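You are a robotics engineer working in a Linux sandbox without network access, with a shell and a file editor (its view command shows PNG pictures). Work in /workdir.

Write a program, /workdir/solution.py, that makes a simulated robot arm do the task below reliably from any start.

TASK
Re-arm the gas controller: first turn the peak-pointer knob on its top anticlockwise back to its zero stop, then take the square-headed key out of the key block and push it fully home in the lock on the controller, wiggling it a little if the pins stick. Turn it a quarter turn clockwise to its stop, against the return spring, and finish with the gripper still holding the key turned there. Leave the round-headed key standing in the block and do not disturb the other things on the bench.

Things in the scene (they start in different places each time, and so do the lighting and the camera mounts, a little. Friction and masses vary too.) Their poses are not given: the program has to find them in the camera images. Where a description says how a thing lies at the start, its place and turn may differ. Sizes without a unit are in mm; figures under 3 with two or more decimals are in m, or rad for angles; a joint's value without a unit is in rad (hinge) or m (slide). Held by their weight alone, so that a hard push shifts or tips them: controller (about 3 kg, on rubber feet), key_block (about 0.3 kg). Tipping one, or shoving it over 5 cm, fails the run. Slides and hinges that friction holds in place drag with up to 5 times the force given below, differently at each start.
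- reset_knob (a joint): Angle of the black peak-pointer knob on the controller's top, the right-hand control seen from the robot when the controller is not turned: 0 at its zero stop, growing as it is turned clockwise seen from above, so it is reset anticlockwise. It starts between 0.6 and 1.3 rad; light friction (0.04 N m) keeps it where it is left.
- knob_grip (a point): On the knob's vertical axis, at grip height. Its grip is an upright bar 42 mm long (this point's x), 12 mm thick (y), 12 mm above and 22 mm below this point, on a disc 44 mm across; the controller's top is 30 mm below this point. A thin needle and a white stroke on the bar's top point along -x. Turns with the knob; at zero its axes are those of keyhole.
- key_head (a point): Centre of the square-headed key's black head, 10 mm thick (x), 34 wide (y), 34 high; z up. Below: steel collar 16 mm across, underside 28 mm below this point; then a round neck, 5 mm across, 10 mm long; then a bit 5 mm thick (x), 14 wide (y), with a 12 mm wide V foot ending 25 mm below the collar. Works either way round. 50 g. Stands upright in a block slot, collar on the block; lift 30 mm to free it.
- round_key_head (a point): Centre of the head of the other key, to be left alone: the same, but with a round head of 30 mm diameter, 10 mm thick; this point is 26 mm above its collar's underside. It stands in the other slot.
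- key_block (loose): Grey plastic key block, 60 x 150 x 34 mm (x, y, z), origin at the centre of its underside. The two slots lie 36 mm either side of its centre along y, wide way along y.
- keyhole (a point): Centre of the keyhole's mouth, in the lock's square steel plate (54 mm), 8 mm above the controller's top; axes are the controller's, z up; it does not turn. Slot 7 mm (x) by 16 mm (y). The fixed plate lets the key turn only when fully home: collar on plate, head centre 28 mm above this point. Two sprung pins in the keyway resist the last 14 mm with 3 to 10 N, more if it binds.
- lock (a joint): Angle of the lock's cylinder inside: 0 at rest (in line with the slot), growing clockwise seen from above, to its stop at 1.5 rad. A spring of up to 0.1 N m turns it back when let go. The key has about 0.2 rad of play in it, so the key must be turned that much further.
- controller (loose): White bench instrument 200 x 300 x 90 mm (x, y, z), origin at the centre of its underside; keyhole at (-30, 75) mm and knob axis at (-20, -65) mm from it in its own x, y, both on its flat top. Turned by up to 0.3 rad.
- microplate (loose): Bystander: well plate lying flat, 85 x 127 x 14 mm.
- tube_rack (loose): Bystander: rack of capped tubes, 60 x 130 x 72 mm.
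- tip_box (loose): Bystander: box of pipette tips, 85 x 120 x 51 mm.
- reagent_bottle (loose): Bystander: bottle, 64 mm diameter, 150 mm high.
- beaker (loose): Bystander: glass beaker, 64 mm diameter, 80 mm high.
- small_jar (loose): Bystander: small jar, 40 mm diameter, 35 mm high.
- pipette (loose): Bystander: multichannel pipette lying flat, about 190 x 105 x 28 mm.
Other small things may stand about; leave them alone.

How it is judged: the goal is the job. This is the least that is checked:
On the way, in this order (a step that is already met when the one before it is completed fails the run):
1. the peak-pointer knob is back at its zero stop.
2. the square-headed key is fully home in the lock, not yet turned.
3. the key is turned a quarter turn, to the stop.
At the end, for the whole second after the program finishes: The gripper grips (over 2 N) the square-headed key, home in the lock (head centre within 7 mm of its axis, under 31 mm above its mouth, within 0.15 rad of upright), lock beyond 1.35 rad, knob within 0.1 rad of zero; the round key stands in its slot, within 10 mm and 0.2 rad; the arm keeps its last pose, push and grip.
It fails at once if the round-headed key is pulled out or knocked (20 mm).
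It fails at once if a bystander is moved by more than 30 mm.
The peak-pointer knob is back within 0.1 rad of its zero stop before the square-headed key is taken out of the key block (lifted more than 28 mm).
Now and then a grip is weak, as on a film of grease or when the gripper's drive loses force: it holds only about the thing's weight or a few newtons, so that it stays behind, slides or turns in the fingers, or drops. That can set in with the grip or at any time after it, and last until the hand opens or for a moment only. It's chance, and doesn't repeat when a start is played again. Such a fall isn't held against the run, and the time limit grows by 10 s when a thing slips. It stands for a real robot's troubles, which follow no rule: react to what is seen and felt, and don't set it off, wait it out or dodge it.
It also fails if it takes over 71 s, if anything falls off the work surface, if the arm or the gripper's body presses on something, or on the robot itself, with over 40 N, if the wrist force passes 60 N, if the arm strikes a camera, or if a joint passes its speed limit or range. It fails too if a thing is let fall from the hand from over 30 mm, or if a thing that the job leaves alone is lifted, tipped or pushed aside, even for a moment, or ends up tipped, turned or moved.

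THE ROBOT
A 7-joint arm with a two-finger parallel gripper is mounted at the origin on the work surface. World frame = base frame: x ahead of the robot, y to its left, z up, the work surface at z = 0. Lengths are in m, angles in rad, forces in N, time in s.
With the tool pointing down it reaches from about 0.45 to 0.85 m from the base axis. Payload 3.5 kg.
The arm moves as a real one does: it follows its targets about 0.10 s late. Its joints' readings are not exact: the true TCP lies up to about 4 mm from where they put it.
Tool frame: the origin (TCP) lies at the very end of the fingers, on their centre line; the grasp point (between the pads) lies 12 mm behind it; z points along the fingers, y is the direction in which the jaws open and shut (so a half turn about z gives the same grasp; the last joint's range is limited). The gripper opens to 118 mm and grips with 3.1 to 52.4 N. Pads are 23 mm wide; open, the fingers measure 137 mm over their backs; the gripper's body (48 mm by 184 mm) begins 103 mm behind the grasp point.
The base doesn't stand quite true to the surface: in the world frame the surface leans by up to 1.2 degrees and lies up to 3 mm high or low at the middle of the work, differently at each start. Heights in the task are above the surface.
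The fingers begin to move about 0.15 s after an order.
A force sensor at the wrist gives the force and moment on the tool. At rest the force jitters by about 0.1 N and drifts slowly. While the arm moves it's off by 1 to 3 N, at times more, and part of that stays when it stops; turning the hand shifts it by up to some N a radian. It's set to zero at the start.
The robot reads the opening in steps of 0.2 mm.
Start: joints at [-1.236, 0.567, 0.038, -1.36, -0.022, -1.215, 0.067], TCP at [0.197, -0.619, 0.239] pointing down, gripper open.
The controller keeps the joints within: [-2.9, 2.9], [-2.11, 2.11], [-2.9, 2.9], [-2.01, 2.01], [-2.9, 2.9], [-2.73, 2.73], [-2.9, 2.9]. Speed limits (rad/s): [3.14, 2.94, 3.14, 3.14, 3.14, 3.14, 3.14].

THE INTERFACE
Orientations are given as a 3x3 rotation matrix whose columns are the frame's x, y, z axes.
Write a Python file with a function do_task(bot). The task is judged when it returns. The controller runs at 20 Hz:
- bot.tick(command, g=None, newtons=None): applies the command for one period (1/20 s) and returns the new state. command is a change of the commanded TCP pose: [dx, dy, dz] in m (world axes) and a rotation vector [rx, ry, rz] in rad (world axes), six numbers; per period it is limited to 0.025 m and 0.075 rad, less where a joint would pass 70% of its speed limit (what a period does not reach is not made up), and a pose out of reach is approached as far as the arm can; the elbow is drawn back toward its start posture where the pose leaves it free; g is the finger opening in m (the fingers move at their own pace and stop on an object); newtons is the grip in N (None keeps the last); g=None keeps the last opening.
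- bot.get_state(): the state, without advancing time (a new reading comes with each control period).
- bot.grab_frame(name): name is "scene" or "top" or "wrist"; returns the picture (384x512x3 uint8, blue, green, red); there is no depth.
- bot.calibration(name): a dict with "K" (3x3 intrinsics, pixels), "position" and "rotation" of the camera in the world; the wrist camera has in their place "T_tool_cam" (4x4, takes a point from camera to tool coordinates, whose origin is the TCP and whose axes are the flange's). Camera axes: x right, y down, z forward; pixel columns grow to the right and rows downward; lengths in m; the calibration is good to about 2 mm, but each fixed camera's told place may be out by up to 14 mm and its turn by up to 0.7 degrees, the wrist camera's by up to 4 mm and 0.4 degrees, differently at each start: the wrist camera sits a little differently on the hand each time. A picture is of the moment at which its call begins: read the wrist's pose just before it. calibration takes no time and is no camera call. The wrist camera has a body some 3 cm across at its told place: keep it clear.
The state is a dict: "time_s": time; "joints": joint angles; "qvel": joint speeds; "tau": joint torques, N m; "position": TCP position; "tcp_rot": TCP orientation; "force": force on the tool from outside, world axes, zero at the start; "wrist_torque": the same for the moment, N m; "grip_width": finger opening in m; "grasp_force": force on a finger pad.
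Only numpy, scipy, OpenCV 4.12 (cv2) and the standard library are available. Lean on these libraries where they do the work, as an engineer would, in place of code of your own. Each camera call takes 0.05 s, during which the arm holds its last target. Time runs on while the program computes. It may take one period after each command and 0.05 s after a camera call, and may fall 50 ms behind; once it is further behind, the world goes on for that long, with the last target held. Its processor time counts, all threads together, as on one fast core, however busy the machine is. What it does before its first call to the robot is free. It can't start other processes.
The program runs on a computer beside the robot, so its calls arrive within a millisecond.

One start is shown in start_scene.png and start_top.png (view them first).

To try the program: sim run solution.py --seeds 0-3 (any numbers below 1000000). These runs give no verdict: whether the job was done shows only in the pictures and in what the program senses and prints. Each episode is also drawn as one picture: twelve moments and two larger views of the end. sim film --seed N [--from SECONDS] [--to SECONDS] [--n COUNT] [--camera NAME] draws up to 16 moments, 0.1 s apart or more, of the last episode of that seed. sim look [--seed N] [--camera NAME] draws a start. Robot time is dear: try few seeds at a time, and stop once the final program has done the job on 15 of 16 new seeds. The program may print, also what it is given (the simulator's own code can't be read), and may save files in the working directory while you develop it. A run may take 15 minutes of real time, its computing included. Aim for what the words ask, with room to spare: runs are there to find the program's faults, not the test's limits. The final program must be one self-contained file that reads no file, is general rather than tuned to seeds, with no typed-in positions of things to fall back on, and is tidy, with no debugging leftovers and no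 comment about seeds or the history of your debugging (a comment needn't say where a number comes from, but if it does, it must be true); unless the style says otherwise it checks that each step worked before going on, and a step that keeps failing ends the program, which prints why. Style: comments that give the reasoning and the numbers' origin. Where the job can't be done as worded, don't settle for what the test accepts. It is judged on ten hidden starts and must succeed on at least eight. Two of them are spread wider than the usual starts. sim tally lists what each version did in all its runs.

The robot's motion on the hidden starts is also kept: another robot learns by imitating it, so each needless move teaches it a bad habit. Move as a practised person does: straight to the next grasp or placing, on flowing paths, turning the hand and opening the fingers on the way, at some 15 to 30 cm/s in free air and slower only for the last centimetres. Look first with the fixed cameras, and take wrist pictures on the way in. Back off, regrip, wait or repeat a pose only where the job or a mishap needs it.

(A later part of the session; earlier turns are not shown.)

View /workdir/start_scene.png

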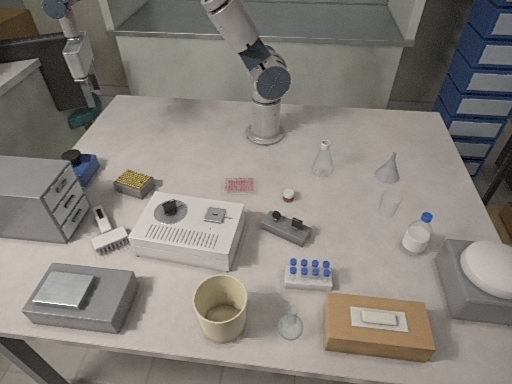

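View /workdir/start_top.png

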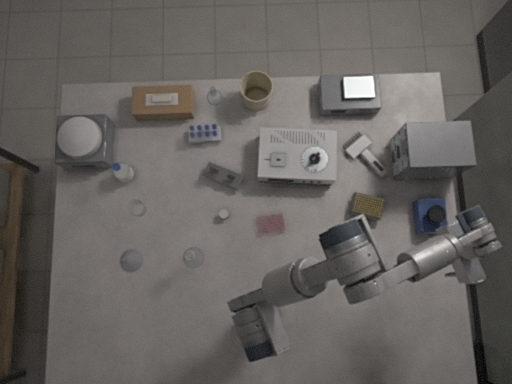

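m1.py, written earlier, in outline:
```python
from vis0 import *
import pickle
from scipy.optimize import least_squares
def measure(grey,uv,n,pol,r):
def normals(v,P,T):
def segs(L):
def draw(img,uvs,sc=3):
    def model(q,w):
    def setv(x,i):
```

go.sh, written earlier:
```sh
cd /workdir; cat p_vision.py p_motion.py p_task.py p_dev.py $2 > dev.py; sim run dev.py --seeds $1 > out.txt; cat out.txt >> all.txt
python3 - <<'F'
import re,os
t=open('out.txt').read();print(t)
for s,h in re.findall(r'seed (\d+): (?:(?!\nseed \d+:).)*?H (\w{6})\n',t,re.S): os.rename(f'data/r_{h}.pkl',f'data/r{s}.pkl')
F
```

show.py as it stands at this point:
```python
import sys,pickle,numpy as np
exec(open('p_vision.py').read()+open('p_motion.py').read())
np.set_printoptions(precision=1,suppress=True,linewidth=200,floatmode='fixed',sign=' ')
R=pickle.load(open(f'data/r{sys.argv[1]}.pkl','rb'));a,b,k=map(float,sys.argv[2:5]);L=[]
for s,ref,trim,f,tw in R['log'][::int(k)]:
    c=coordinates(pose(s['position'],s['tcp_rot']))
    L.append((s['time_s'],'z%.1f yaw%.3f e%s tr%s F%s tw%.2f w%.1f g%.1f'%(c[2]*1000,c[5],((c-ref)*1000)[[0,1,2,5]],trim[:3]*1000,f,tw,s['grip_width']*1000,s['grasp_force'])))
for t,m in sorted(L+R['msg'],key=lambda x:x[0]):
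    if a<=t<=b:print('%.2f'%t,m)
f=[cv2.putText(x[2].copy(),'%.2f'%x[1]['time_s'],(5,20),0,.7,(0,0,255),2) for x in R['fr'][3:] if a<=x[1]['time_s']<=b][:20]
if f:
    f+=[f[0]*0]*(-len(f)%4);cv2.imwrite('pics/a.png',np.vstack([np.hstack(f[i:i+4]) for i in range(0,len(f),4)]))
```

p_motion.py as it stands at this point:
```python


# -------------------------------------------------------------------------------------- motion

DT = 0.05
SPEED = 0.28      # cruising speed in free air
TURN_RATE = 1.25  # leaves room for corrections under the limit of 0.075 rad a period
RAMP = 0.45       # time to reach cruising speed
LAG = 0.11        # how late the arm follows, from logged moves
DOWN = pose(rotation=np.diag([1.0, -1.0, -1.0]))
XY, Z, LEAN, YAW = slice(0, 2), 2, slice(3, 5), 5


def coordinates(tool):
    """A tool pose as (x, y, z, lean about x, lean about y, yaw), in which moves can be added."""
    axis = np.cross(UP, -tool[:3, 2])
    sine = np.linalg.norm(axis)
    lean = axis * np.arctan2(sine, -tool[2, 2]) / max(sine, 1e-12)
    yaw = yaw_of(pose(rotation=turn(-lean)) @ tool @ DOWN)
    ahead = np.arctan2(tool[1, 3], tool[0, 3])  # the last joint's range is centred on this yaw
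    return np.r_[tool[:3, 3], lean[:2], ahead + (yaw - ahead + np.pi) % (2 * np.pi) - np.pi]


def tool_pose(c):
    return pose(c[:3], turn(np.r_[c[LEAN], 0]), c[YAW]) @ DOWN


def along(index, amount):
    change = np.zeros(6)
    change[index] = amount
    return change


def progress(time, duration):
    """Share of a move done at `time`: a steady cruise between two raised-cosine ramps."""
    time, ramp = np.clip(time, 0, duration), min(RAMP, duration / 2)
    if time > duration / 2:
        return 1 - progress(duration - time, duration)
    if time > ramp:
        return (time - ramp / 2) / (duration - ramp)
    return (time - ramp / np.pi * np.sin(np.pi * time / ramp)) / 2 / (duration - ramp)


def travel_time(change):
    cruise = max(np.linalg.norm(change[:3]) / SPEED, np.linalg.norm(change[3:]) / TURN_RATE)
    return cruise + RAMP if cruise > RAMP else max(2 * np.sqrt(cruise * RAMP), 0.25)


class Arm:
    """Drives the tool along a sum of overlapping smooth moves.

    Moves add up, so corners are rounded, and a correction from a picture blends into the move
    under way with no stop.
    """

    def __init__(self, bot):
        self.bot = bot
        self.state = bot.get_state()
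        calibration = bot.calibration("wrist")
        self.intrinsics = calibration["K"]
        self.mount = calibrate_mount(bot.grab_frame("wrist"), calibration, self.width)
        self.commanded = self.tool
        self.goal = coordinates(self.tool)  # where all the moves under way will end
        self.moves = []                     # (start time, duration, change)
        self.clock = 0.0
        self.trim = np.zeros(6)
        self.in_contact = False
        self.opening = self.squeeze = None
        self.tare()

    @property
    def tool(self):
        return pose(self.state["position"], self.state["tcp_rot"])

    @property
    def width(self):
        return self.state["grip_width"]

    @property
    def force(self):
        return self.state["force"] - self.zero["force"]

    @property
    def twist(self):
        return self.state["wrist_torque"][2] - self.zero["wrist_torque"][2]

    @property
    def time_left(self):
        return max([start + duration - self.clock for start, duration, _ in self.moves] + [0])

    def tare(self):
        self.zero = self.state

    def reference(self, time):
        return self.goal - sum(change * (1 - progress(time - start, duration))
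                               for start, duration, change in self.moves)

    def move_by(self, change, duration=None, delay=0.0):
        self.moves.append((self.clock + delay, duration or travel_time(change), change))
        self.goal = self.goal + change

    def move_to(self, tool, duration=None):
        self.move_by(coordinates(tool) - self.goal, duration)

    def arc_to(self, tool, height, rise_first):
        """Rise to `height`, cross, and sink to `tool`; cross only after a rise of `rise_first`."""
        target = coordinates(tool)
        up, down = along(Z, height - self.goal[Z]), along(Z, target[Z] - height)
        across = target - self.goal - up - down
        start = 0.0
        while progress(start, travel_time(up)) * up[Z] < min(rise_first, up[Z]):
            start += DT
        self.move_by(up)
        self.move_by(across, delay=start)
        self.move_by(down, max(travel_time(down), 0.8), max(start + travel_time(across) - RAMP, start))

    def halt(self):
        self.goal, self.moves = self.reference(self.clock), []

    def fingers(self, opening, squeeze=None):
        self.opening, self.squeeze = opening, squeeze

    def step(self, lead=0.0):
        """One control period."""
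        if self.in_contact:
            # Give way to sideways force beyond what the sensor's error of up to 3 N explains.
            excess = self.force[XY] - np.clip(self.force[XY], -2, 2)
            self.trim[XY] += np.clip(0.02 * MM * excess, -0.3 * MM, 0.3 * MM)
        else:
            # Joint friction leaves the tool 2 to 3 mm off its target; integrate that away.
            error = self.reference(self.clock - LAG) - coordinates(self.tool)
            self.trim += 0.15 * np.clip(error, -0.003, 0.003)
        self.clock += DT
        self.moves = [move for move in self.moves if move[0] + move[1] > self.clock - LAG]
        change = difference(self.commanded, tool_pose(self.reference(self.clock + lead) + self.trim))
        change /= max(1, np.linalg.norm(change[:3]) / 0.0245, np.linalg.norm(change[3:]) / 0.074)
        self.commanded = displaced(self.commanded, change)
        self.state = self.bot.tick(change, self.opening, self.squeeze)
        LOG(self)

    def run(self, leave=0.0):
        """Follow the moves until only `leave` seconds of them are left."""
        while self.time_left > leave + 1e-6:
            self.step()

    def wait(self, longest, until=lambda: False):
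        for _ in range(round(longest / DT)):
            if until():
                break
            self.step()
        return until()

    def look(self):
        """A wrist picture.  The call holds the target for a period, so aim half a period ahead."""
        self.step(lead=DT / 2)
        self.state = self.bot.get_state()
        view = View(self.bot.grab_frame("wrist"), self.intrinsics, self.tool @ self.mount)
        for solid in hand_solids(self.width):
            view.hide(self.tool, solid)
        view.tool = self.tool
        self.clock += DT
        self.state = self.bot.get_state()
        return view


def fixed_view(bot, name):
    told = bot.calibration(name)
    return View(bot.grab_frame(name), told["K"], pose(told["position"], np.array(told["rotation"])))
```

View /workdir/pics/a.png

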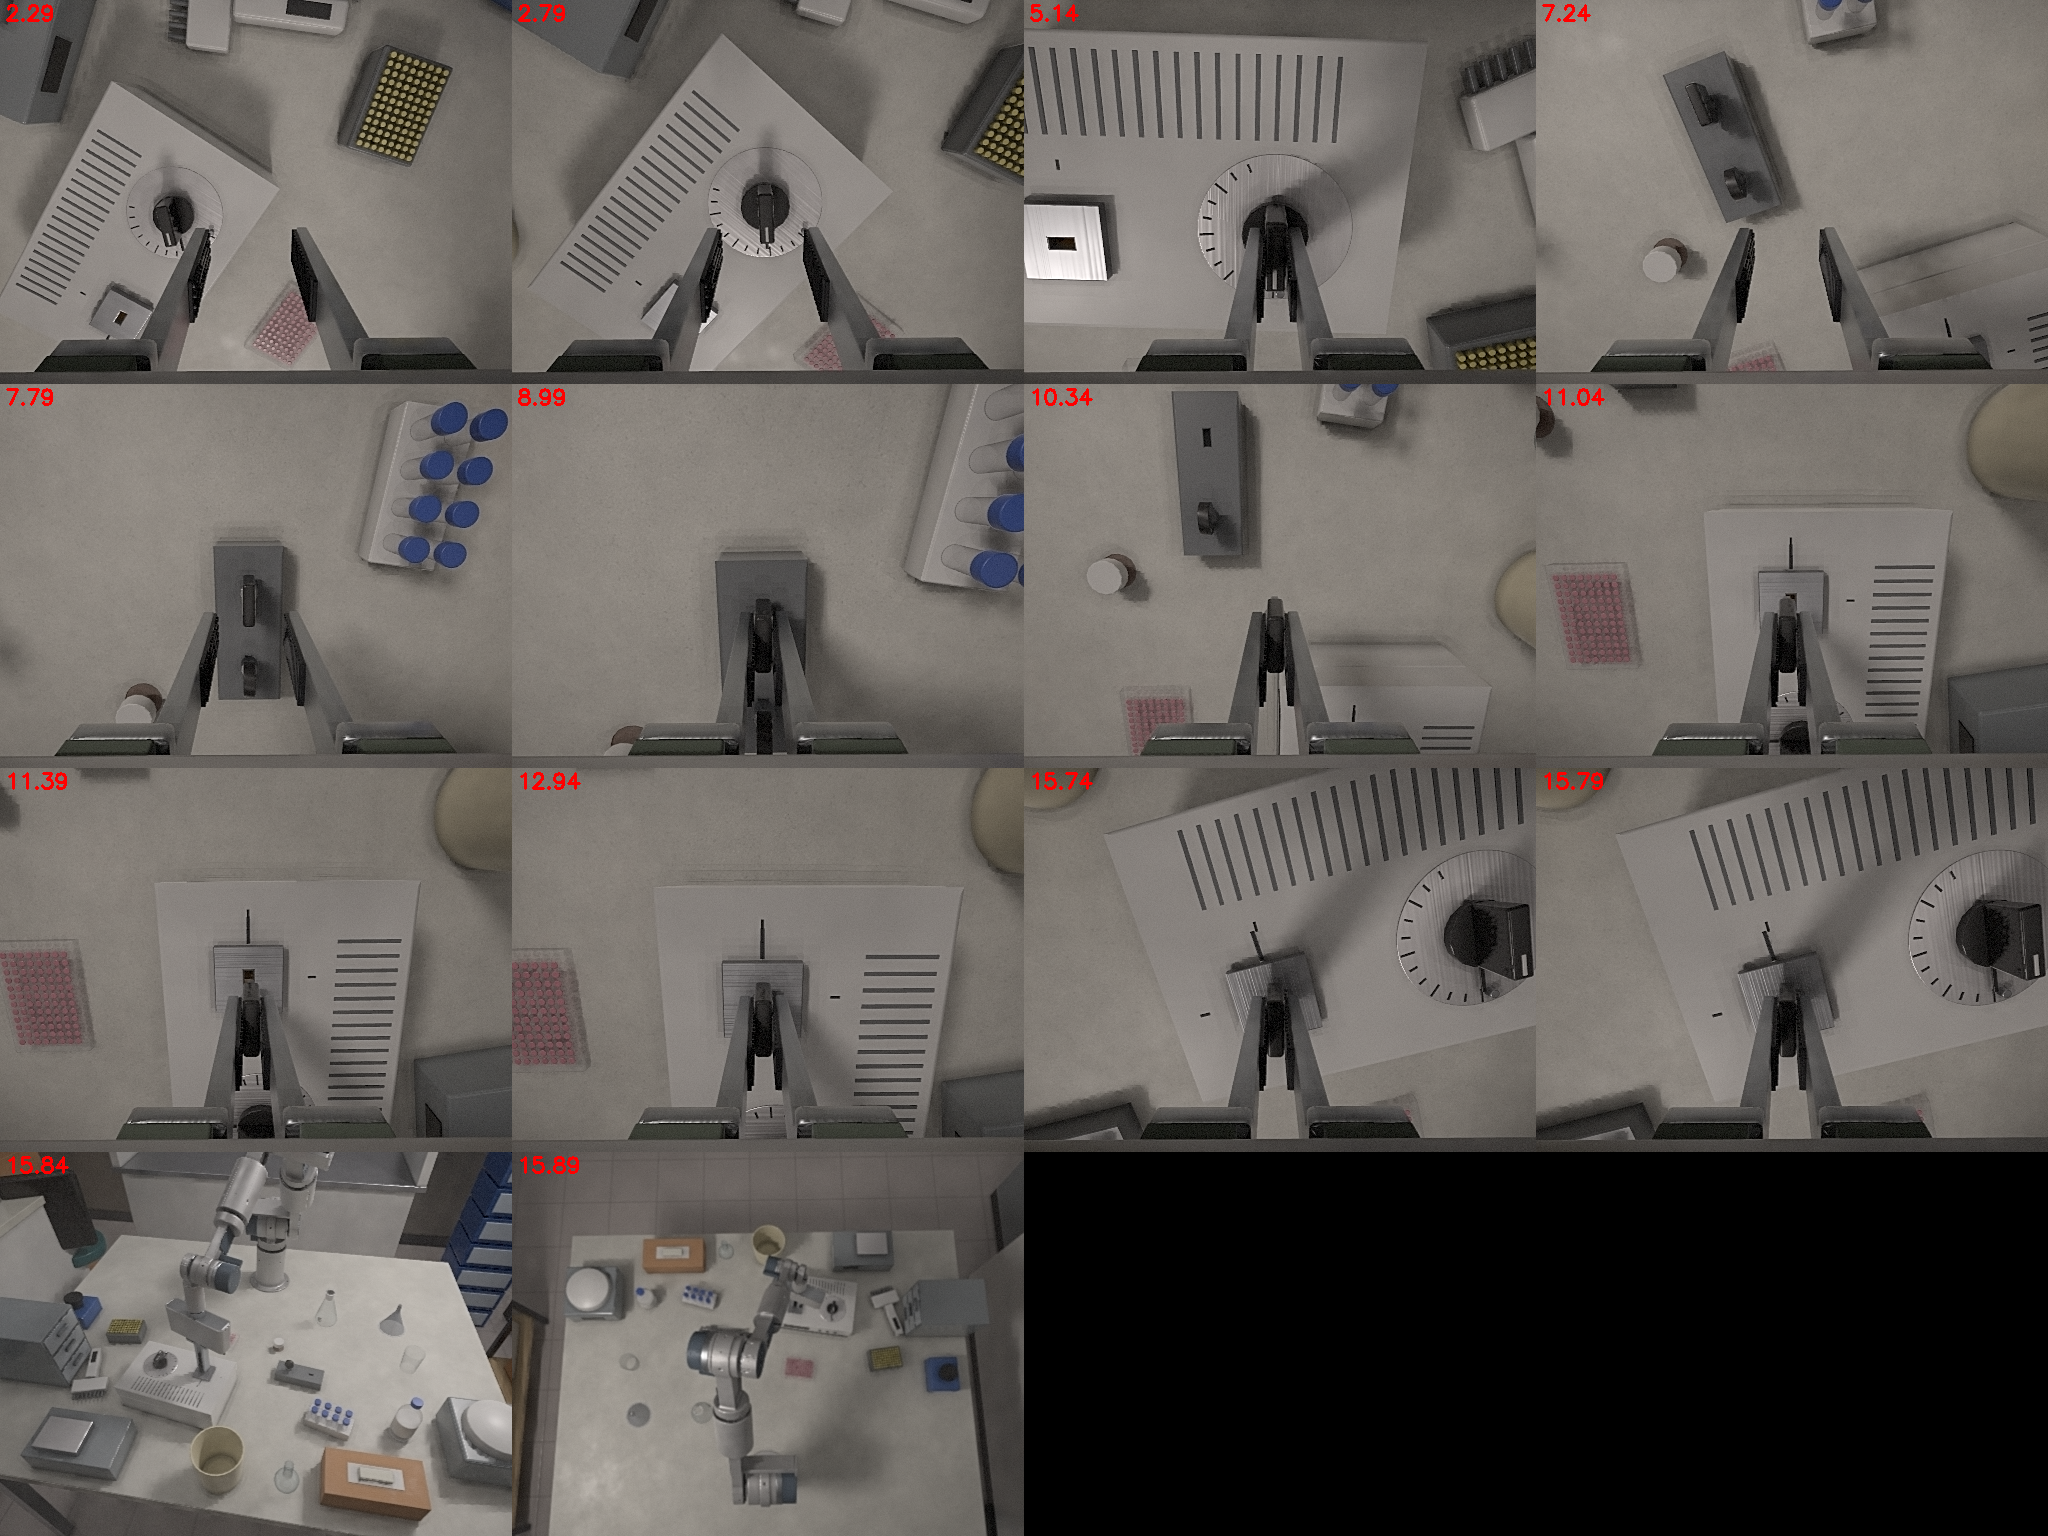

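```bash
cd /workdir; cat > t4.py <<'E'
import sys,pickle,numpy as np
exec(open('p_vision.py').read()+open('p_motion.py').read())
from m1 import draw
R=pickle.load(open('data/r0.pkl','rb'));K=R['cal']['wrist']['K'];o=[]
for i in(8,9,10,11,12,13):
    n,st,img=R['fr'][i];v=View(img,K,R['mount'])
    o.append(draw(img,[v.project((box((-17,17),(-5,5),(-17,17))+(0,0,-11.3))*MM)],7)[140*7:330*7,230*7:275*7])
cv2.imwrite('pics/a.png',np.hstack(o))
# kinematics
from scipy.optimize import least_squares
S=[l[0] for l in R['log'][::5]];Q=np.array([s['joints'] for s in S]);T=[pose(s['position'],s['tcp_rot']) for s in S]
print(Q.min(0),Q.max(0))
import itertools
def fk(q,x,sg):
    M=pose((0,0,x[0]),yaw=q[0])@pose(rotation=turn([0,sg[0]*q[1],0]))@pose((0,0,x[1]),yaw=q[2])@pose((x[5],0,0),turn([0,sg[1]*q[3],0]))@pose((x[6],0,x[2]),yaw=q[4])@pose(rotation=turn([0,sg[2]*q[5],0]))@pose((0,0,x[3]),yaw=q[6]+x[4]);return M
for y in(0,3.14):
  r=least_squares(lambda x:np.concatenate([difference(fk(q,x,(1,-1,-1)),t) for q,t in zip(Q,T)]),[.3,.4,.4,.3,y,0,0]);print(r.x.round(4),np.abs(r.fun).max())
E
python3 t4.py
```

View /workdir/pics/a.png

```text
[-1.24  0.44 -0.27 -1.85 -0.22 -1.22 -1.54] [ 0.26  0.72  0.41 -1.35  0.24 -0.71  0.78]
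[-1.41  0.41  0.36 -1.37  3.14  0.06 -0.09] 0.03360085962681075
[-1.41  0.41  0.36 -1.37  3.14  0.06 -0.09] 0.033600859492181445
```

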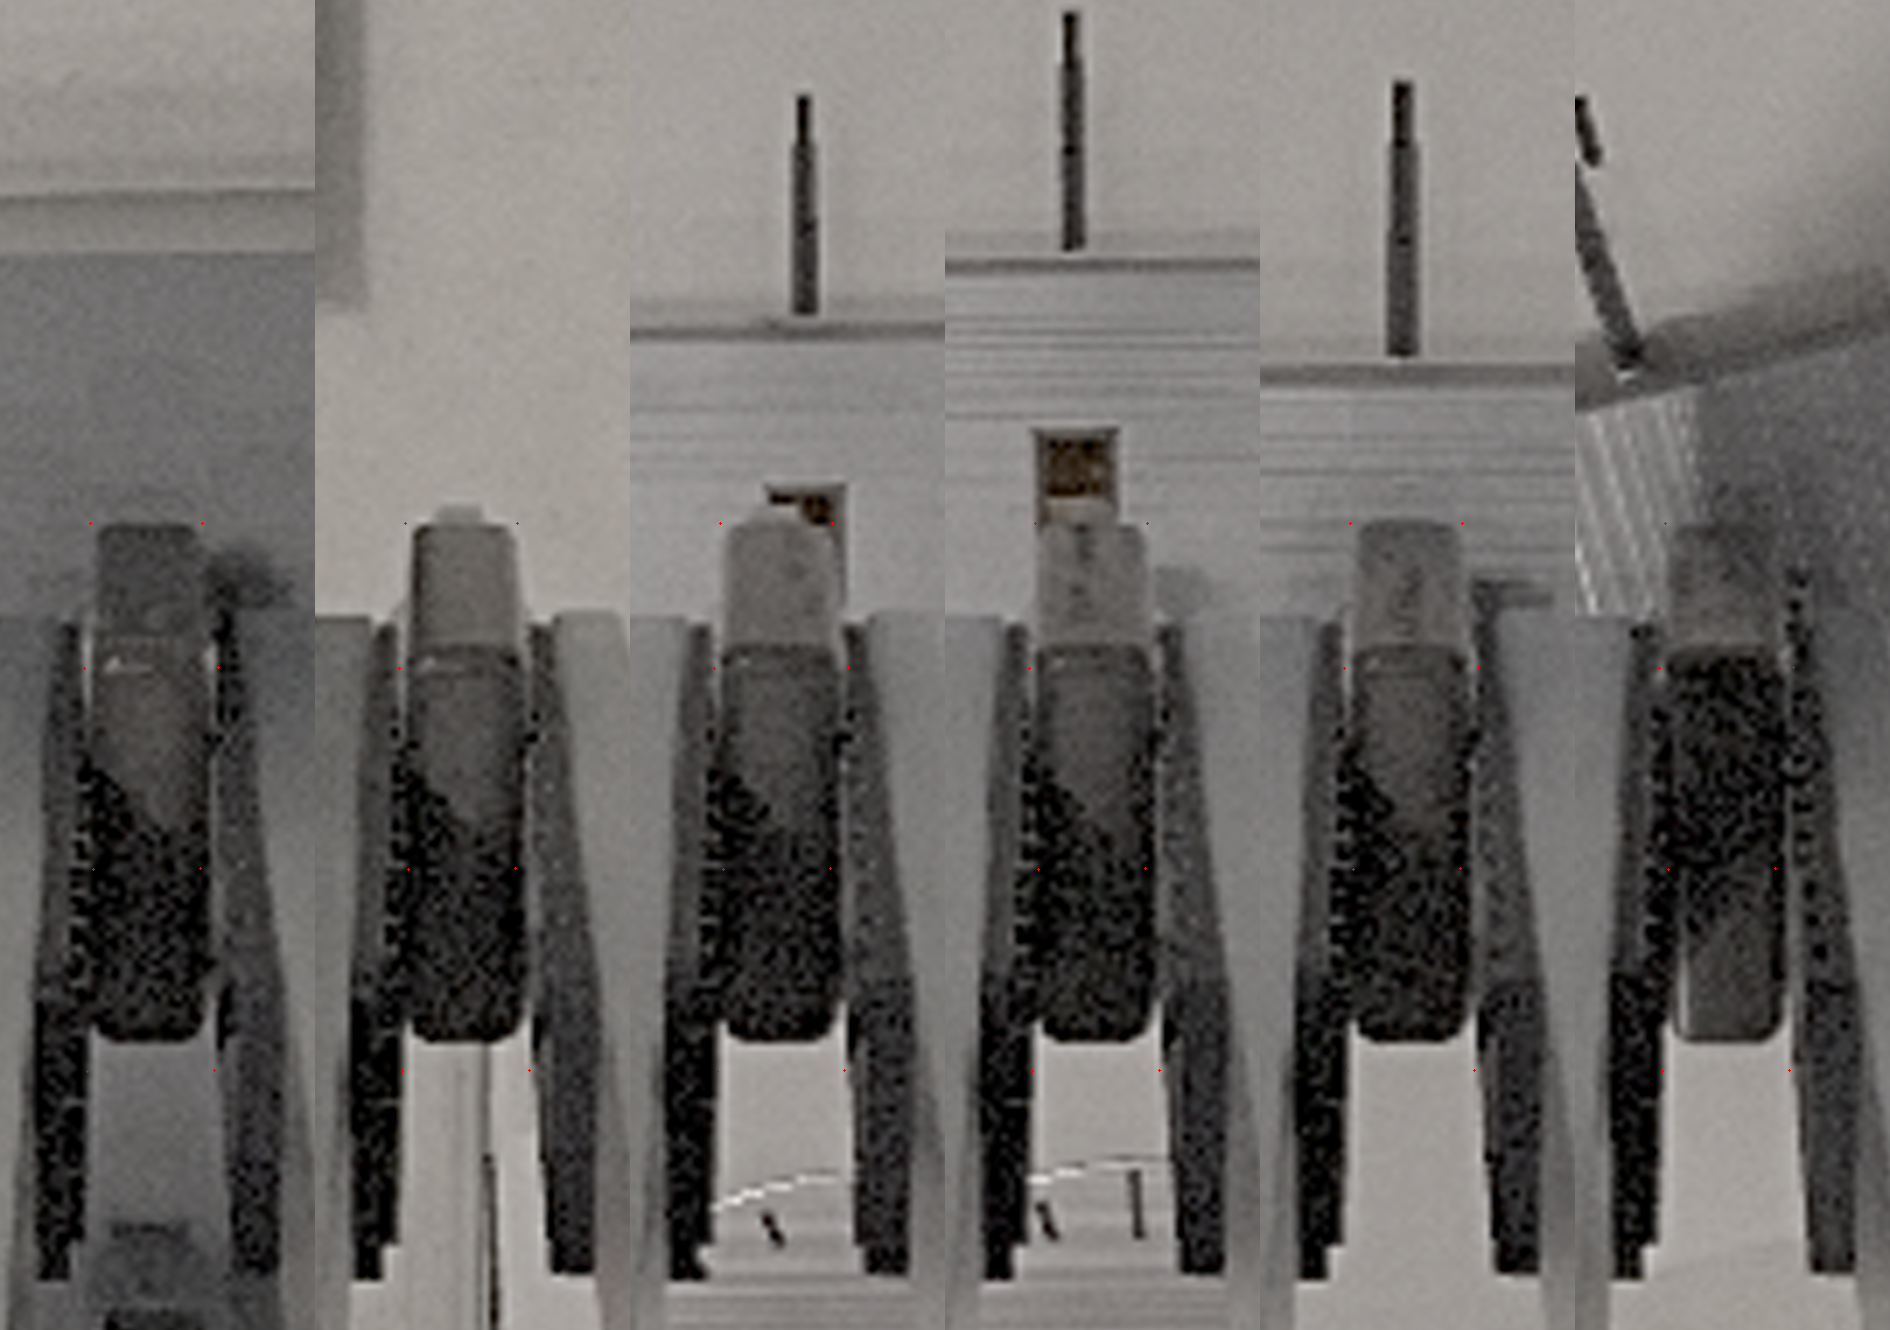

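```bash
cd /workdir; cat >> p_vision.py <<'E'


def lock_angle(view, controller):
    """The lock's angle clockwise from rest, or None.

    Pictures show a dark needle that turns with the cylinder and sticks out from under the plate,
    along +y at rest; it is read short of the marks that are printed from 48 mm out.
    """
    hub = controller @ KEYHOLE @ pose((0, 0, -0.005), yaw=np.pi / 2)
    angle, contrast = pointer_angle(view, hub, np.arange(-1.7, 0.2, 0.01),
                                    np.linspace(34, 43, 10) * MM, 3 * MM, -1)
    DBG('lock', -angle, contrast)
    return -angle if contrast > 6 else None


def head_slide(view, key):
    """How far the held key is below where it is thought to be, or None.

    Of the head, only the top edge away from the camera shows clearly between the pads; its
    rounding puts the outline about 0.7 mm inside the corner.
    """
    away = -np.sign(apply(inverse(key), view.eye)[1])
    slides = np.arange(-8, 28, 0.5)
    spots = box((-2, 0, 2), [away * 16.3], 16.3 - slides).reshape(3, -1, 3) * MM
    grey = np.log(view.sample(view.project(apply(key, spots))).mean(0) + 20)
    steps = grey[:-4] - grey[4:]
    DBG('slide', slides[2 + steps.argmax()], steps.max())
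    return slides[2 + steps.argmax()] * MM if steps.max() > 0.15 else None
E
python3 - <<'E'
s=open('p_motion.py').read()
a=s.index("        if self.in_contact:");b=s.index("        self.clock += DT\n        self.moves")
s=s[:a]+'''        if self.push is None:
            # Joint friction leaves the tool 2 to 3 mm off its target; integrate that away.  At
            # speed the error says more about the lag than about friction, so the trim fades.
            late = self.reference(self.clock - LAG)
            speed = np.linalg.norm((self.reference(self.clock) - late)[XY]) / LAG
            slow = 1 / (1 + (speed / 0.06) ** 2)
            error = np.clip(late - coordinates(self.tool), -0.003, 0.003)
            self.trim += 0.15 * (slow * error - (1 - slow) * self.trim)
        else:
            # Give way to forces beyond those allowed (sideways, the sensor's error).  In contact
            # the arm measured 12 N/mm, so 0.02 mm/N removes a quarter of the excess each period.
            excess = self.force - np.clip(self.force, (-2, -2, self.push[0]), (2, 2, self.push[1]))
            self.trim[:3] += np.clip(0.02 * excess, -0.6, 0.6) * MM
'''+s[b:]
s=s.replace("self.in_contact = False","self.push = None                    # in contact: the least and most to press down with").replace("LAG = 0.11        # how late the arm follows, from logged moves","LAG = 0.10        # how late the arm follows")
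open('p_motion.py','w').write(s)
E
cat > p_task.py <<'E'


# ---------------------------------------------------------------------------------------- task

TRIES = 4
OPENING = 0.044     # clears the knob's 42 mm bar whichever way it lies
KNOB_SQUEEZE = 30   # on 23 mm pads this holds 0.7 N m, against 0.2 N m of friction at worst
KEY_SQUEEZE = 45
KNOB_GRASP = pose((0, 0, -0.012)) @ DOWN  # fingertips 10 mm above the knob's disc
KEY_DEPTH = 0.012   # fingertips below the head's centre: 5 mm short of its lower edge
SEATED = (10, 14)   # push that keeps the key home against the pins' 10 N


class Slip(Exception):
    """The key is no longer held as it should be."""


class Job:
    def __init__(self, bot):
        self.bot = bot
        self.controller, self.block, self.lead = survey(fixed_view(bot, "top"), fixed_view(bot, "scene"))
        self.surveyed = self.controller
        self.arm = Arm(bot)
        self.knob = 0.95  # the middle of its range, until it has been seen
        self.held = None  # the key's pose in the tool frame

    # What the wrist pictures say

    def see_controller(self, view, span=0.0):
        found = locate_controller(view, self.controller, span)
        self.controller = self.controller if found is None else found
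        return found is not None

    def see_knob(self, view, span=0.0):
        angle = knob_angle(view, self.controller) if self.see_controller(view, span) else None
        self.knob = self.knob if angle is None else angle
        return angle is not None

    def see_block(self, view, span=0.0):
        found = locate_block(view, self.block, span)
        if found is None:
            return False
        if self.held is None:  # while both keys stand in it, each picture votes on which is which
            self.lead += heads_match(view, found) - heads_match(view, found @ pose(yaw=np.pi))
            if self.lead < 0:
                found, self.lead = found @ pose(yaw=np.pi), -self.lead
        self.block = found
        return True

    def see_key_and_lock(self, view, span=0.0):
        self.check_key()
        slide = head_slide(view, view.tool @ self.held)
        if slide is not None and abs(slide) > 3 * MM:  # less is within the reading's scatter
            self.held = self.held @ pose((0, 0, -slide))
        view.hide(view.tool @ self.held, 1.2 * SQUARE_HEAD)
        return self.see_controller(view, span)

    # Moves shared by the steps

    def home_in(self, see, target, span):
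        """Correct the move under way toward `target()` from two pictures, the second one close."""
        arm, seen = self.arm, not span
        arm.run(leave=0.85)
        for count in range(2 + TRIES):
            seen = see(arm.look(), 0.0 if seen else max(span, 0.02))
            change = coordinates(target()) - arm.goal
            arm.move_by(change, max(travel_time(change), min(arm.time_left, 0.6)))
            if count and seen and np.linalg.norm(change[XY]) < 6 * MM:
                return
            arm.run(leave=0.0 if count else 0.35)
        raise Failure("the wrist camera cannot make out the target")

    def grip(self, thickness, squeeze):
        """Finish the descent and close the fingers; True if they hold something that thick."""
        arm = self.arm
        arm.tare()
        while arm.time_left > DT:  # the fingers start 0.15 s after the order, when the arm is there
            arm.step()
            if arm.force[Z] > 15:
                arm.halt()
                arm.move_by(along(Z, 0.02))
                arm.run()
                return False
        arm.fingers(0.0, squeeze)
        arm.wait(0.6, lambda: arm.width < thickness + 0.012)
        arm.tare()
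        arm.push = (-3, 3)
        return arm.wait(0.6, lambda: self.firm(thickness))

    def firm(self, thickness):
        arm = self.arm
        return abs(arm.width - thickness) < 1.5 * MM and arm.state["grasp_force"] > arm.squeeze / 2

    def release(self):
        arm = self.arm
        clear = min(arm.width + 3 * MM, OPENING - MM)
        arm.fingers(OPENING)
        arm.wait(0.6, lambda: arm.width > clear)
        arm.push = None

    def check_key(self):
        if self.arm.width < 7 * MM:
            raise Slip("the key slid out of the fingers")

    def turn_to_stop(self, angle, doubt, thickness):
        """Turn the held thing until its stop, `angle` +- `doubt` away, is felt; True if it was."""
        arm, way = self.arm, np.sign(angle)
        arm.move_by(along(YAW, way * max(abs(angle) - doubt, 0)))
        arm.move_by(along(YAW, way * 2 * doubt), 2 * doubt / 0.3 + RAMP, max(arm.time_left - 0.35, 0))
        while arm.moves and self.firm(thickness):
            arm.step()
            if -way * arm.twist > 0.3:  # friction and spring take at most 0.2 N m
                break
        arm.halt()
        return -way * arm.twist > 0.3

    # The steps

    def reset_knob(self):
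        arm = self.arm

        def grasp():
            return self.controller @ KNOB_GRIP @ pose(yaw=-self.knob) @ KNOB_GRASP

        def hover():
            return raised(grasp(), 0.04)  # fingertips 16 mm above the bar

        # Staying at the start's height clears the tall things and keeps the knob in view ahead of
        # the fingertips.  The top camera may be off by 14 mm and 0.7 degrees at 1.75 m: 35 mm.
        arm.fingers(OPENING, KNOB_SQUEEZE)
        arm.arc_to(hover(), arm.goal[Z], 0)
        self.home_in(self.see_knob, hover, span=0.045)
        for _ in range(TRIES):
            arm.move_to(grasp(), 0.7)
            if self.grip(12 * MM, KNOB_SQUEEZE):
                self.turn_to_stop(max(self.knob, 0) + 0.02, 0.07, 12 * MM)  # the pads give 0.02 rad
            self.release()
            if self.see_knob(arm.look()) and self.knob < 0.05:
                return
            print("the knob is not at zero: gripping it again")
        raise Failure("the knob would not turn to zero")

    def reach_block(self):
        # The top camera is off by about as much at the block as it proved to be at the
        # controller, and both stand on the same leaning bench.
        place = apply(inverse(self.controller), self.block[:3, 3] + difference(self.surveyed, self.controller)[:3])
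        place[Z] = BLOCK_HEIGHT - CONTROLLER_HEIGHT
        self.block = self.controller @ pose(place, yaw=yaw_of(self.block) - yaw_of(self.controller))

        def hover():
            return raised(key_grasp(self.block @ KEY_IN_BLOCK), 0.045)

        self.arm.arc_to(hover(), self.arm.goal[Z] + 0.05, 0.024)  # 24 mm up clears the knob's bar
        self.home_in(self.see_block, hover, span=0.035)
        return self.block @ KEY_IN_BLOCK

    def take_key(self, key):
        self.arm.move_to(key_grasp(key), 0.75)
        gripped = self.grip(10 * MM, KEY_SQUEEZE)
        # The pads centre and square the head; along them it stays where it stood.
        x, _, z = apply(inverse(self.arm.tool), key[:3, 3])
        self.held = pose((x, 0, z)) @ DOWN @ pose(yaw=-np.pi / 2)
        DBG('held', x * 1000, _ * 1000, z * 1000)
        if not gripped:
            raise Slip("the grip on the key is not firm")

    def home(self):
        """The tool's pose when the held key is home."""
        return self.controller @ KEY_HOME @ inverse(self.held)

    def above_home(self):
        return self.arm.tool[Z, 3] - self.home()[Z, 3]

    def carry_key(self):
        arm = self.arm

        def hover():
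            return raised(self.home(), BIT_LENGTH + 0.010)

        # The foot crosses 30 mm above the plate; after 60 mm of rise it is above the other key.
        arm.push = None
        arm.arc_to(hover(), hover()[Z, 3] + 0.020, 0.06)
        while arm.time_left > 0.6:
            arm.step()
            self.check_key()
        self.home_in(self.see_key_and_lock, hover, span=0.0)

    def insert_key(self):
        arm = self.arm
        arm.run(leave=0.15)
        arm.tare()
        arm.move_by(along(Z, self.home()[Z, 3] + 3 * MM - arm.goal[Z]), 1.2)
        arm.move_by(along(Z, -0.012), 1.4, delay=0.85)
        while arm.moves and arm.force[Z] < 15:
            arm.step()
            if self.above_home() < 0.019:
                arm.push = (-np.inf, 12)
        arm.halt()
        arm.push = SEATED
        DBG('home', (arm.tool[:3, 3] - self.home()[:3, 3]) * 1000, arm.force)
        if self.above_home() > 3 * MM:
            raise Failure("stuck")

    def turn_key(self):
        arm = self.arm
        felt = self.turn_to_stop(-1.8, 0.12, 10 * MM)
        arm.wait(0.2)
        view = arm.look()
        self.see_key_and_lock(view)
        lock_angle(view, self.controller)
        DBG('end', felt, yaw_of(arm.tool @ DOWN) - yaw_of(self.home() @ DOWN), arm.force, arm.twist)


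def key_grasp(key):
    """Tool pose on an upright key, with the camera to the left, from where the hand can turn clockwise."""
    side = 1 if key[1, 1] > 0 else -1
    return key @ pose((0, 0, -KEY_DEPTH), yaw=side * np.pi / 2) @ DOWN


def do_task(bot):
    job = Job(bot)
    job.reset_knob()
    try:
        job.take_key(job.reach_block())
        job.carry_key()
        job.insert_key()
        job.turn_key()
    except Slip as e:
        print('SLIP', e); job.arm.halt(); job.arm.wait(1)
E
bash go.sh 1-6 | grep -v -e mount -e survey -e drawn
```

```text
seed 1: ran (16.58 s, 0.13 s of it while the program computed)
  peaks (forces smoothed over 0.04 s; joint_speed as a share of its limit): {'wrist_N': 31.53, 'joint_speed': 0.35}
  printed:
    2.83 locate 0.045 0.922 [628.67  -7.68  91.08  11.31  15.72] 0.171
    2.83 knob 1.193 110.347
    3.33 locate 0.0 0.9 [628.15  -7.88  91.1    9.83  15.66] 0.17
    3.33 knob 1.173 94.789
    6.23 locate 0.0 0.885 [627.82  -9.5   91.34   6.91  14.48] 0.169
    6.23 knob 0.014 104.11
    7.78 locate 0.035 0.732 [521.75 270.24  35.48   8.32  17.37] 3.04
    8.28 locate 0.0 0.832 [521.82 269.63  36.28   8.54  19.73] 3.041
    9.33 held 0.454 0.666 -11.394
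    10.78 slide 1.5 1.479
    10.78 locate 0.0 0.867 [626.56  -9.1   89.96   5.95  13.75] 0.168
    11.03 slide 1.5 1.498
    11.03 locate 0.0 0.868 [625.9   -8.29  90.49   4.51  12.95] 0.156
    12.73 home [-0.44 -0.26 -2.31] [ 0.67 -2.91 19.41]
    15.13 slide -2.0 0.898
    15.13 locate 0.0 0.916 [626.96  -8.38  89.32   7.99  13.58] 0.169
    15.13 lock 1.516 68.031
    15.13 end True -1.821 [-2.36 -4.96 17.23] 0.345
    H becbcc
seed 2: ran (16.45 s, 0.15 s of it while the program computed)
  peaks (forces smoothed over 0.04 s; joint_speed as a share of its limit): {'wrist_N': 30.67, 'joint_speed': 0.34}
  printed:
    2.40 locate 0.045 0.906 [541.94 -94.23  90.65  24.31  -8.69] -0.023
    2.40 knob 0.7 26.95
    2.90 locate 0.0 0.892 [540.48 -95.3   90.21  23.43  -9.43] -0.025
    2.90 knob 0.632 115.824
    5.35 locate 0.0 0.946 [540.82 -96.57  91.5   20.44  -8.55] -0.029
    5.35 knob 0.028 76.795
    7.30 locate 0.035 0.517 [519.45 241.29  41.45  19.97  -7.84] 0.407
    7.80 locate 0.0 0.716 [519.   240.99  39.2   22.79  -9.15] 0.409
    8.90 held -0.209 -0.019 -11.041
    10.75 slide -0.5 1.176
    10.75 locate 0.0 0.773 [539.96 -95.91  89.68  18.04 -10.13] -0.038
    11.00 slide 0.0 1.273
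    11.00 locate 0.0 0.842 [539.82 -94.73  90.44  16.71 -11.24] -0.041
    12.55 home [ 0.08 -0.11 -0.11] [-0.16 -2.04 18.42]
    15.00 slide -0.5 1.299
    15.00 locate 0.0 0.856 [540.05 -95.13  89.35  20.03  -9.34] -0.029
    15.00 lock 1.516 111.648
    15.00 end True -1.836 [ 1.8  -0.79 22.71] 0.406
    H abeb67
seed 3: ran (13.91 s, 0.16 s of it while the program computed)
  peaks (forces smoothed over 0.04 s; joint_speed as a share of its limit): {'wrist_N': 36.2, 'joint_speed': 0.35}
  printed:
    2.21 locate 0.045 0.934 [ 544.62 -142.68   90.84   14.65  -26.78] -0.213
    2.21 knob 1.276 100.06
    2.71 locate 0.0 0.912 [ 544.18 -142.97   90.85   15.35  -26.13] -0.213
    2.71 knob 1.256 106.972
    5.66 locate 0.0 0.959 [ 543.74 -144.19   91.07   12.    -24.84] -0.217
    5.66 knob 0.012 58.288
    7.76 locate 0.035 0.561 [444.66 311.66  56.54  13.1  -22.06] 2.751
    8.26 locate 0.0 0.672 [440.65 313.33  52.19  16.64  -7.87] 2.768
    9.31 held 2.051 1.211 -12.1
    11.36 slide 22.5 1.244
    11.36 locate 0.0 0.939 [ 543.09 -143.13   89.21   11.1   -25.12] -0.219
    11.61 slide 0.0 1.317
    11.61 locate 0.0 0.889 [ 543.27 -143.04   89.28    8.28  -25.66] -0.222
    12.46 home [-0.98  0.51 17.31] [-1.78 -2.4  26.98]
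    Traceback (most recent call last):
      File "/workdir/dev.py", line 849, in do_task
        try:_do(p)
            ~~~^^^
      File "/workdir/dev.py", line 828, in do_task
        job.insert_key()
        ~~~~~~~~~~~~~~^^
      File "/workdir/dev.py", line 804, in insert_key
        raise Failure("stuck")
    program.Failure: stuck
    
    H adffa6
seed 4: ran (16.69 s, 0.14 s of it while the program computed)
  peaks (forces smoothed over 0.04 s; joint_speed as a share of its limit): {'wrist_N': 28.21, 'joint_speed': 0.35}
  printed:
    2.24 locate 0.045 0.973 [ 587.24 -155.5    96.79   11.29   19.03] -0.248
    2.24 knob 1.196 103.255
    2.74 locate 0.0 0.937 [ 586.85 -155.5    96.1    12.18   17.6 ] -0.251
    2.74 knob 1.194 93.747
    5.69 locate 0.0 0.892 [ 586.29 -156.65   95.8     6.9    10.74] -0.257
    5.69 knob -0.015 59.194
    7.64 locate 0.035 0.708 [613.96 261.63  39.59   4.77  15.19] 3.078
    8.14 locate 0.0 0.832 [613.33 261.04  38.28   5.57  15.49] 3.078
    9.19 held 0.125 0.492 -11.247
    11.04 slide 1.0 0.924
    11.04 locate 0.0 0.936 [ 585.24 -156.15   93.79    5.02   10.16] -0.257
    11.29 slide 1.0 0.913
    11.29 locate 0.0 0.88 [ 585.51 -156.11   94.28    3.      8.88] -0.257
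    12.84 home [0.42 0.2  0.26] [ 0.1   1.25 18.62]
    15.24 slide 1.0 0.799
    15.24 locate 0.0 0.909 [ 585.65 -155.5    93.85    5.48    7.46] -0.254
    15.24 lock 1.513 63.452
    15.24 end True -1.809 [-5.21 -0.3  13.42] 0.312
    H ea1ebb
seed 5: stopped at 11.64 s: the force at the wrist passed 60 N (11.64 s, 0.13 s of it while the program computed)
  peaks (forces smoothed over 0.04 s; joint_speed as a share of its limit): {'wrist_N': 60.01, 'joint_speed': 0.35}
  printed:
    2.23 locate 0.045 0.94 [ 497.85 -111.12   90.37   26.11    3.26] 0.277
    2.23 knob 0.809 92.945
    2.73 locate 0.0 0.888 [ 497.4  -111.23   90.42   25.62    2.92] 0.274
    2.73 knob 0.774 103.029
    5.33 locate 0.0 0.939 [ 497.68 -112.16   90.31   23.57   -0.67] 0.271
    5.33 knob 0.03 84.09
    7.43 locate 0.035 0.617 [446.59 273.37  58.17  26.16  -6.77] 0.121
    7.93 locate 0.0 0.521 [445.35 271.74  58.17  26.41 -14.02] 0.123
    8.98 held 1.159 2.197 -11.951
    11.03 slide -7.0 0.018
    11.03 locate 0.0 0.829 [ 496.91 -111.19   89.43   23.15   -1.02] 0.268
    11.28 slide -7.0 0.03
    11.28 locate 0.0 0.837 [ 496.43 -110.9    89.74   21.85   -1.48] 0.261
    11.58 home [ 6.17 -3.86 39.74] [-1.09 -3.93 17.62]
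    Traceback (most recent call last):
      File "/workdir/dev.py", line 849, in do_task
        try:_do(p)
            ~~~^^^
      File "/workdir/dev.py", line 828, in do_task
        job.insert_key()
        ~~~~~~~~~~~~~~^^
      File "/workdir/dev.py", line 804, in insert_key
        raise Failure("stuck")
    program.Failure: stuck
seed 6: ran (16.72 s, 0.12 s of it while the program computed)
  peaks (forces smoothed over 0.04 s; joint_speed as a share of its limit): {'wrist_N': 28.35, 'joint_speed': 0.35}
  printed:
    2.27 locate 0.045 0.915 [ 607.37 -169.64   94.4    14.78   17.5 ] -0.072
    2.27 knob 0.745 105.976
    2.77 locate 0.0 0.894 [ 606.82 -169.63   93.76   15.83   15.04] -0.077
    2.77 knob 0.73 95.536
    5.38 locate 0.0 0.893 [ 607.36 -171.12   93.9    13.72   11.41] -0.077
    5.38 knob 0.021 76.803
    7.38 locate 0.035 0.778 [654.37 189.18  38.52  13.59  19.12] -0.525
    7.88 locate 0.0 0.839 [653.83 189.34  38.59  11.25  15.25] -0.524
    8.93 held 1.168 1.091 -11.935
    10.88 slide 1.0 1.334
    10.88 locate 0.0 0.833 [ 606.35 -170.29   92.62   12.9    10.7 ] -0.078
    11.12 slide 1.0 1.398
    11.12 locate 0.0 0.884 [ 606.53 -170.55   92.78   11.61    9.64] -0.076
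    12.88 home [ 0.22  0.33 -2.44] [ 0.56  2.02 19.05]
    15.28 slide -2.0 0.687
    15.28 locate 0.0 0.946 [ 606.72 -169.95   91.99   12.73    9.05] -0.076
    15.28 lock 1.513 77.917
    15.28 end True -1.808 [-5.91  1.75 13.54] 0.359
    H 333107
6 run
```

```bash
cd /workdir; python3 show.py 3 7 14 3; sim film --seed 5 --from 7.4 --to 11.6 --n 12 --camera wrist
```

View /workdir/pics/a.png

```text
7.11 z159.9 yaw0.504 e[ 0.6  2.2  2.9  6.5] tr[-0.0 -0.1 -0.1] F[ 1.3  0.8 -0.4] tw0.01 w44.1 g0.0
7.26 z161.3 yaw0.626 e[ 0.8  2.7  4.2  7.2] tr[-0.0 -0.1 -0.1] F[-0.2 -0.1 -0.8] tw0.01 w44.1 g0.0
7.41 z161.9 yaw0.746 e[ 0.4  3.0  4.8  6.5] tr[-0.0 -0.1 -0.1] F[-0.3  0.6 -1.1] tw0.01 w44.1 g0.0
7.56 z161.5 yaw0.856 e[-0.5  0.0  4.5 -5.0] tr[-0.0 -0.1 -0.1] F[ 0.8 -1.3 -0.4] tw0.00 w44.1 g0.0
7.71 z159.8 yaw0.978 e[-2.5 -0.8  2.7 -4.0] tr[ 0.0 -0.1 -0.1] F[-0.7 -1.7 -0.4] tw0.01 w44.1 g0.0
7.76 locate 0.035 0.561 [444.66 311.66  56.54  13.1  -22.06] 2.751
7.91 z157.7 yaw1.128 e[-0.8 -2.2  2.4 -8.4] tr[ 0.0 -0.0 -0.1] F[-1.7  0.2  1.1] tw0.01 w44.1 g0.0
8.06 z148.3 yaw1.190 e[-2.0 -1.6  1.5 -4.8] tr[ 0.1  0.1 -0.2] F[-0.7 -0.0  0.1] tw0.01 w44.1 g0.0
8.21 z134.1 yaw1.194 e[-1.3  0.5 -0.4  2.3] tr[ 0.3  0.2 -0.3] F[-1.5 -0.6 -0.5] tw0.01 w44.1 g0.0
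8.26 locate 0.0 0.672 [440.65 313.33  52.19  16.64  -7.87] 2.768
8.41 z119.1 yaw1.186 e[-0.1  0.2 -0.4  5.0] tr[ 0.8 -0.3  0.2] F[ 1.0 -2.3  0.2] tw-0.00 w44.1 g0.0
8.56 z110.2 yaw1.197 e[ 3.9  2.5  2.4  0.9] tr[ 0.2 -0.5 -0.0] F[ 2.0 -0.7  0.4] tw0.01 w44.1 g0.0
8.71 z93.8 yaw1.195 e[ 2.5  0.1  0.8 -2.2] tr[-1.1 -1.5 -1.0] F[ 1.4 -1.5 -0.3] tw0.01 w44.1 g0.0
8.86 z75.4 yaw1.195 e[-0.7 -1.8 -1.0 -2.2] tr[-1.7 -1.1 -1.0] F[ 0.7 -1.7 -0.9] tw0.00 w44.1 g0.0
9.01 z67.4 yaw1.197 e[-1.6 -1.2 -0.8 -0.4] tr[-1.2 -0.3 -0.5] F[ 1.4 -1.6 -0.5] tw0.00 w44.1 g0.0
9.16 z67.2 yaw1.197 e[-1.8 -1.0 -0.3  0.1] tr[-0.4  0.1 -0.3] F[ 1.0 -1.5 -0.0] tw0.00 w39.0 g0.0
9.31 z67.4 yaw1.197 e[-1.9 -1.5 -0.1 -0.1] tr[ 0.1  0.5 -0.2] F[ 0.1 -0.4  1.0] tw-0.02 w9.8 g44.5
9.31 held 2.051 1.211 -12.1
9.46 z67.9 yaw1.197 e[-1.3 -0.7  0.2 -0.2] tr[ 1.0  1.1 -0.1] F[-1.2 -1.3 -1.0] tw-0.01 w9.8 g44.4
9.61 z74.3 yaw1.197 e[-0.3 -0.2 -2.1 -0.1] tr[ 1.2  1.2  0.0] F[-0.1 -0.4 -1.8] tw-0.00 w9.8 g44.4
9.76 z103.6 yaw1.197 e[ 0.3  0.2 -1.3 -0.1] tr[ 1.3  1.3  0.9] F[ 0.3  0.4 -0.2] tw0.01 w9.8 g44.4
9.91 z141.9 yaw1.198 e[ 1.5  0.8  0.3  0.8] tr[ 1.0  1.1  1.2] F[ 0.7  0.2  1.0] tw-0.01 w9.8 g44.4
10.06 z165.8 yaw1.210 e[-0.0  2.9  0.3  9.9] tr[ 0.5  0.6  0.9] F[-0.2  2.2 -0.1] tw0.00 w9.8 g44.4
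10.21 z173.0 yaw1.224 e[  3.2   4.8   2.5  11.9] tr[ 0.3  0.3  0.5] F[ 1.0  1.1  0.1] tw-0.01 w9.8 g44.4
10.36 z172.5 yaw1.240 e[ 1.6  2.9  1.9  9.5] tr[ 0.2  0.1  0.3] F[-0.8 -0.4 -0.9] tw-0.00 w9.8 g44.4
10.51 z172.3 yaw1.257 e[ 1.9  2.3  1.7  8.4] tr[ 0.1  0.0  0.2] F[-1.0  0.9 -0.2] tw-0.01 w9.8 g44.4
10.66 z172.4 yaw1.275 e[ 1.7  1.9  1.8  8.3] tr[ 0.0 -0.0  0.1] F[-0.5  0.1 -1.7] tw-0.01 w9.8 g44.4
10.81 z172.5 yaw1.293 e[-1.1  1.0  1.9  7.9] tr[-0.0 -0.0  0.0] F[-0.9  1.2 -1.5] tw-0.01 w9.8 g44.4
10.96 z172.8 yaw1.311 e[ 0.8  1.3  2.3  7.9] tr[ 0.0 -0.0 -0.0] F[ 0.1  0.2 -0.5] tw0.00 w9.8 g44.4
11.11 z172.7 yaw1.329 e[ 1.0  1.3  2.2  7.7] tr[-0.0 -0.0 -0.1] F[-0.2  0.2 -0.8] tw0.01 w9.8 g44.4
11.26 z172.3 yaw1.343 e[ 0.9  0.8  2.1  4.1] tr[-0.0 -0.1 -0.1] F[ 0.4 -0.4 -0.8] tw0.00 w9.8 g44.4
11.36 slide 22.5 1.244
11.36 locate 0.0 0.939 [ 543.09 -143.13   89.21   11.1   -25.12] -0.219
11.46 z166.6 yaw1.350 e[-1.4 -0.8  1.8 -2.6] tr[-0.0  0.1 -0.2] F[-0.4 -0.8 -0.5] tw-0.00 w9.8 g44.4
11.61 slide 0.0 1.317
11.61 locate 0.0 0.889 [ 543.27 -143.04   89.28    8.28  -25.66] -0.222
11.66 z162.2 yaw1.353 e[-1.4 -0.0  0.2  0.1] tr[ 0.8  0.4 -0.9] F[ 0.2 -0.2 -1.0] tw-0.00 w9.8 g44.4
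11.81 z166.1 yaw1.350 e[ 1.7 -0.2 -2.9 -1.3] tr[ 0.8  0.4 -0.3] F[-0.2 -0.2 -0.4] tw-0.01 w9.8 g44.4
11.96 z170.2 yaw1.345 e[ 1.3 -0.2 -0.2 -3.1] tr[ 0.1  0.5  0.7] F[ 0.4 -0.1  0.1] tw-0.00 w9.8 g44.4
12.11 z170.5 yaw1.349 e[ 1.5  0.3  3.3  0.6] tr[-0.5  0.5  0.3] F[ 0.4 -0.4  0.4] tw-0.00 w9.8 g44.4
12.26 z165.8 yaw1.351 e[ 2.0  0.8  4.5  2.7] tr[-1.5  0.3 -1.0] F[ 0.3 -0.1  1.5] tw-0.01 w9.8 g44.4
12.41 z155.4 yaw1.351 e[-0.6  0.7  0.5  2.4] tr[-1.9 -0.1 -2.2] F[-0.8 -0.5 11.2] tw-0.01 w9.8 g44.6
12.46 home [-0.98  0.51 17.31] [-1.78 -2.4  26.98]
picture: /workdir/pics/part_0_5.png
```

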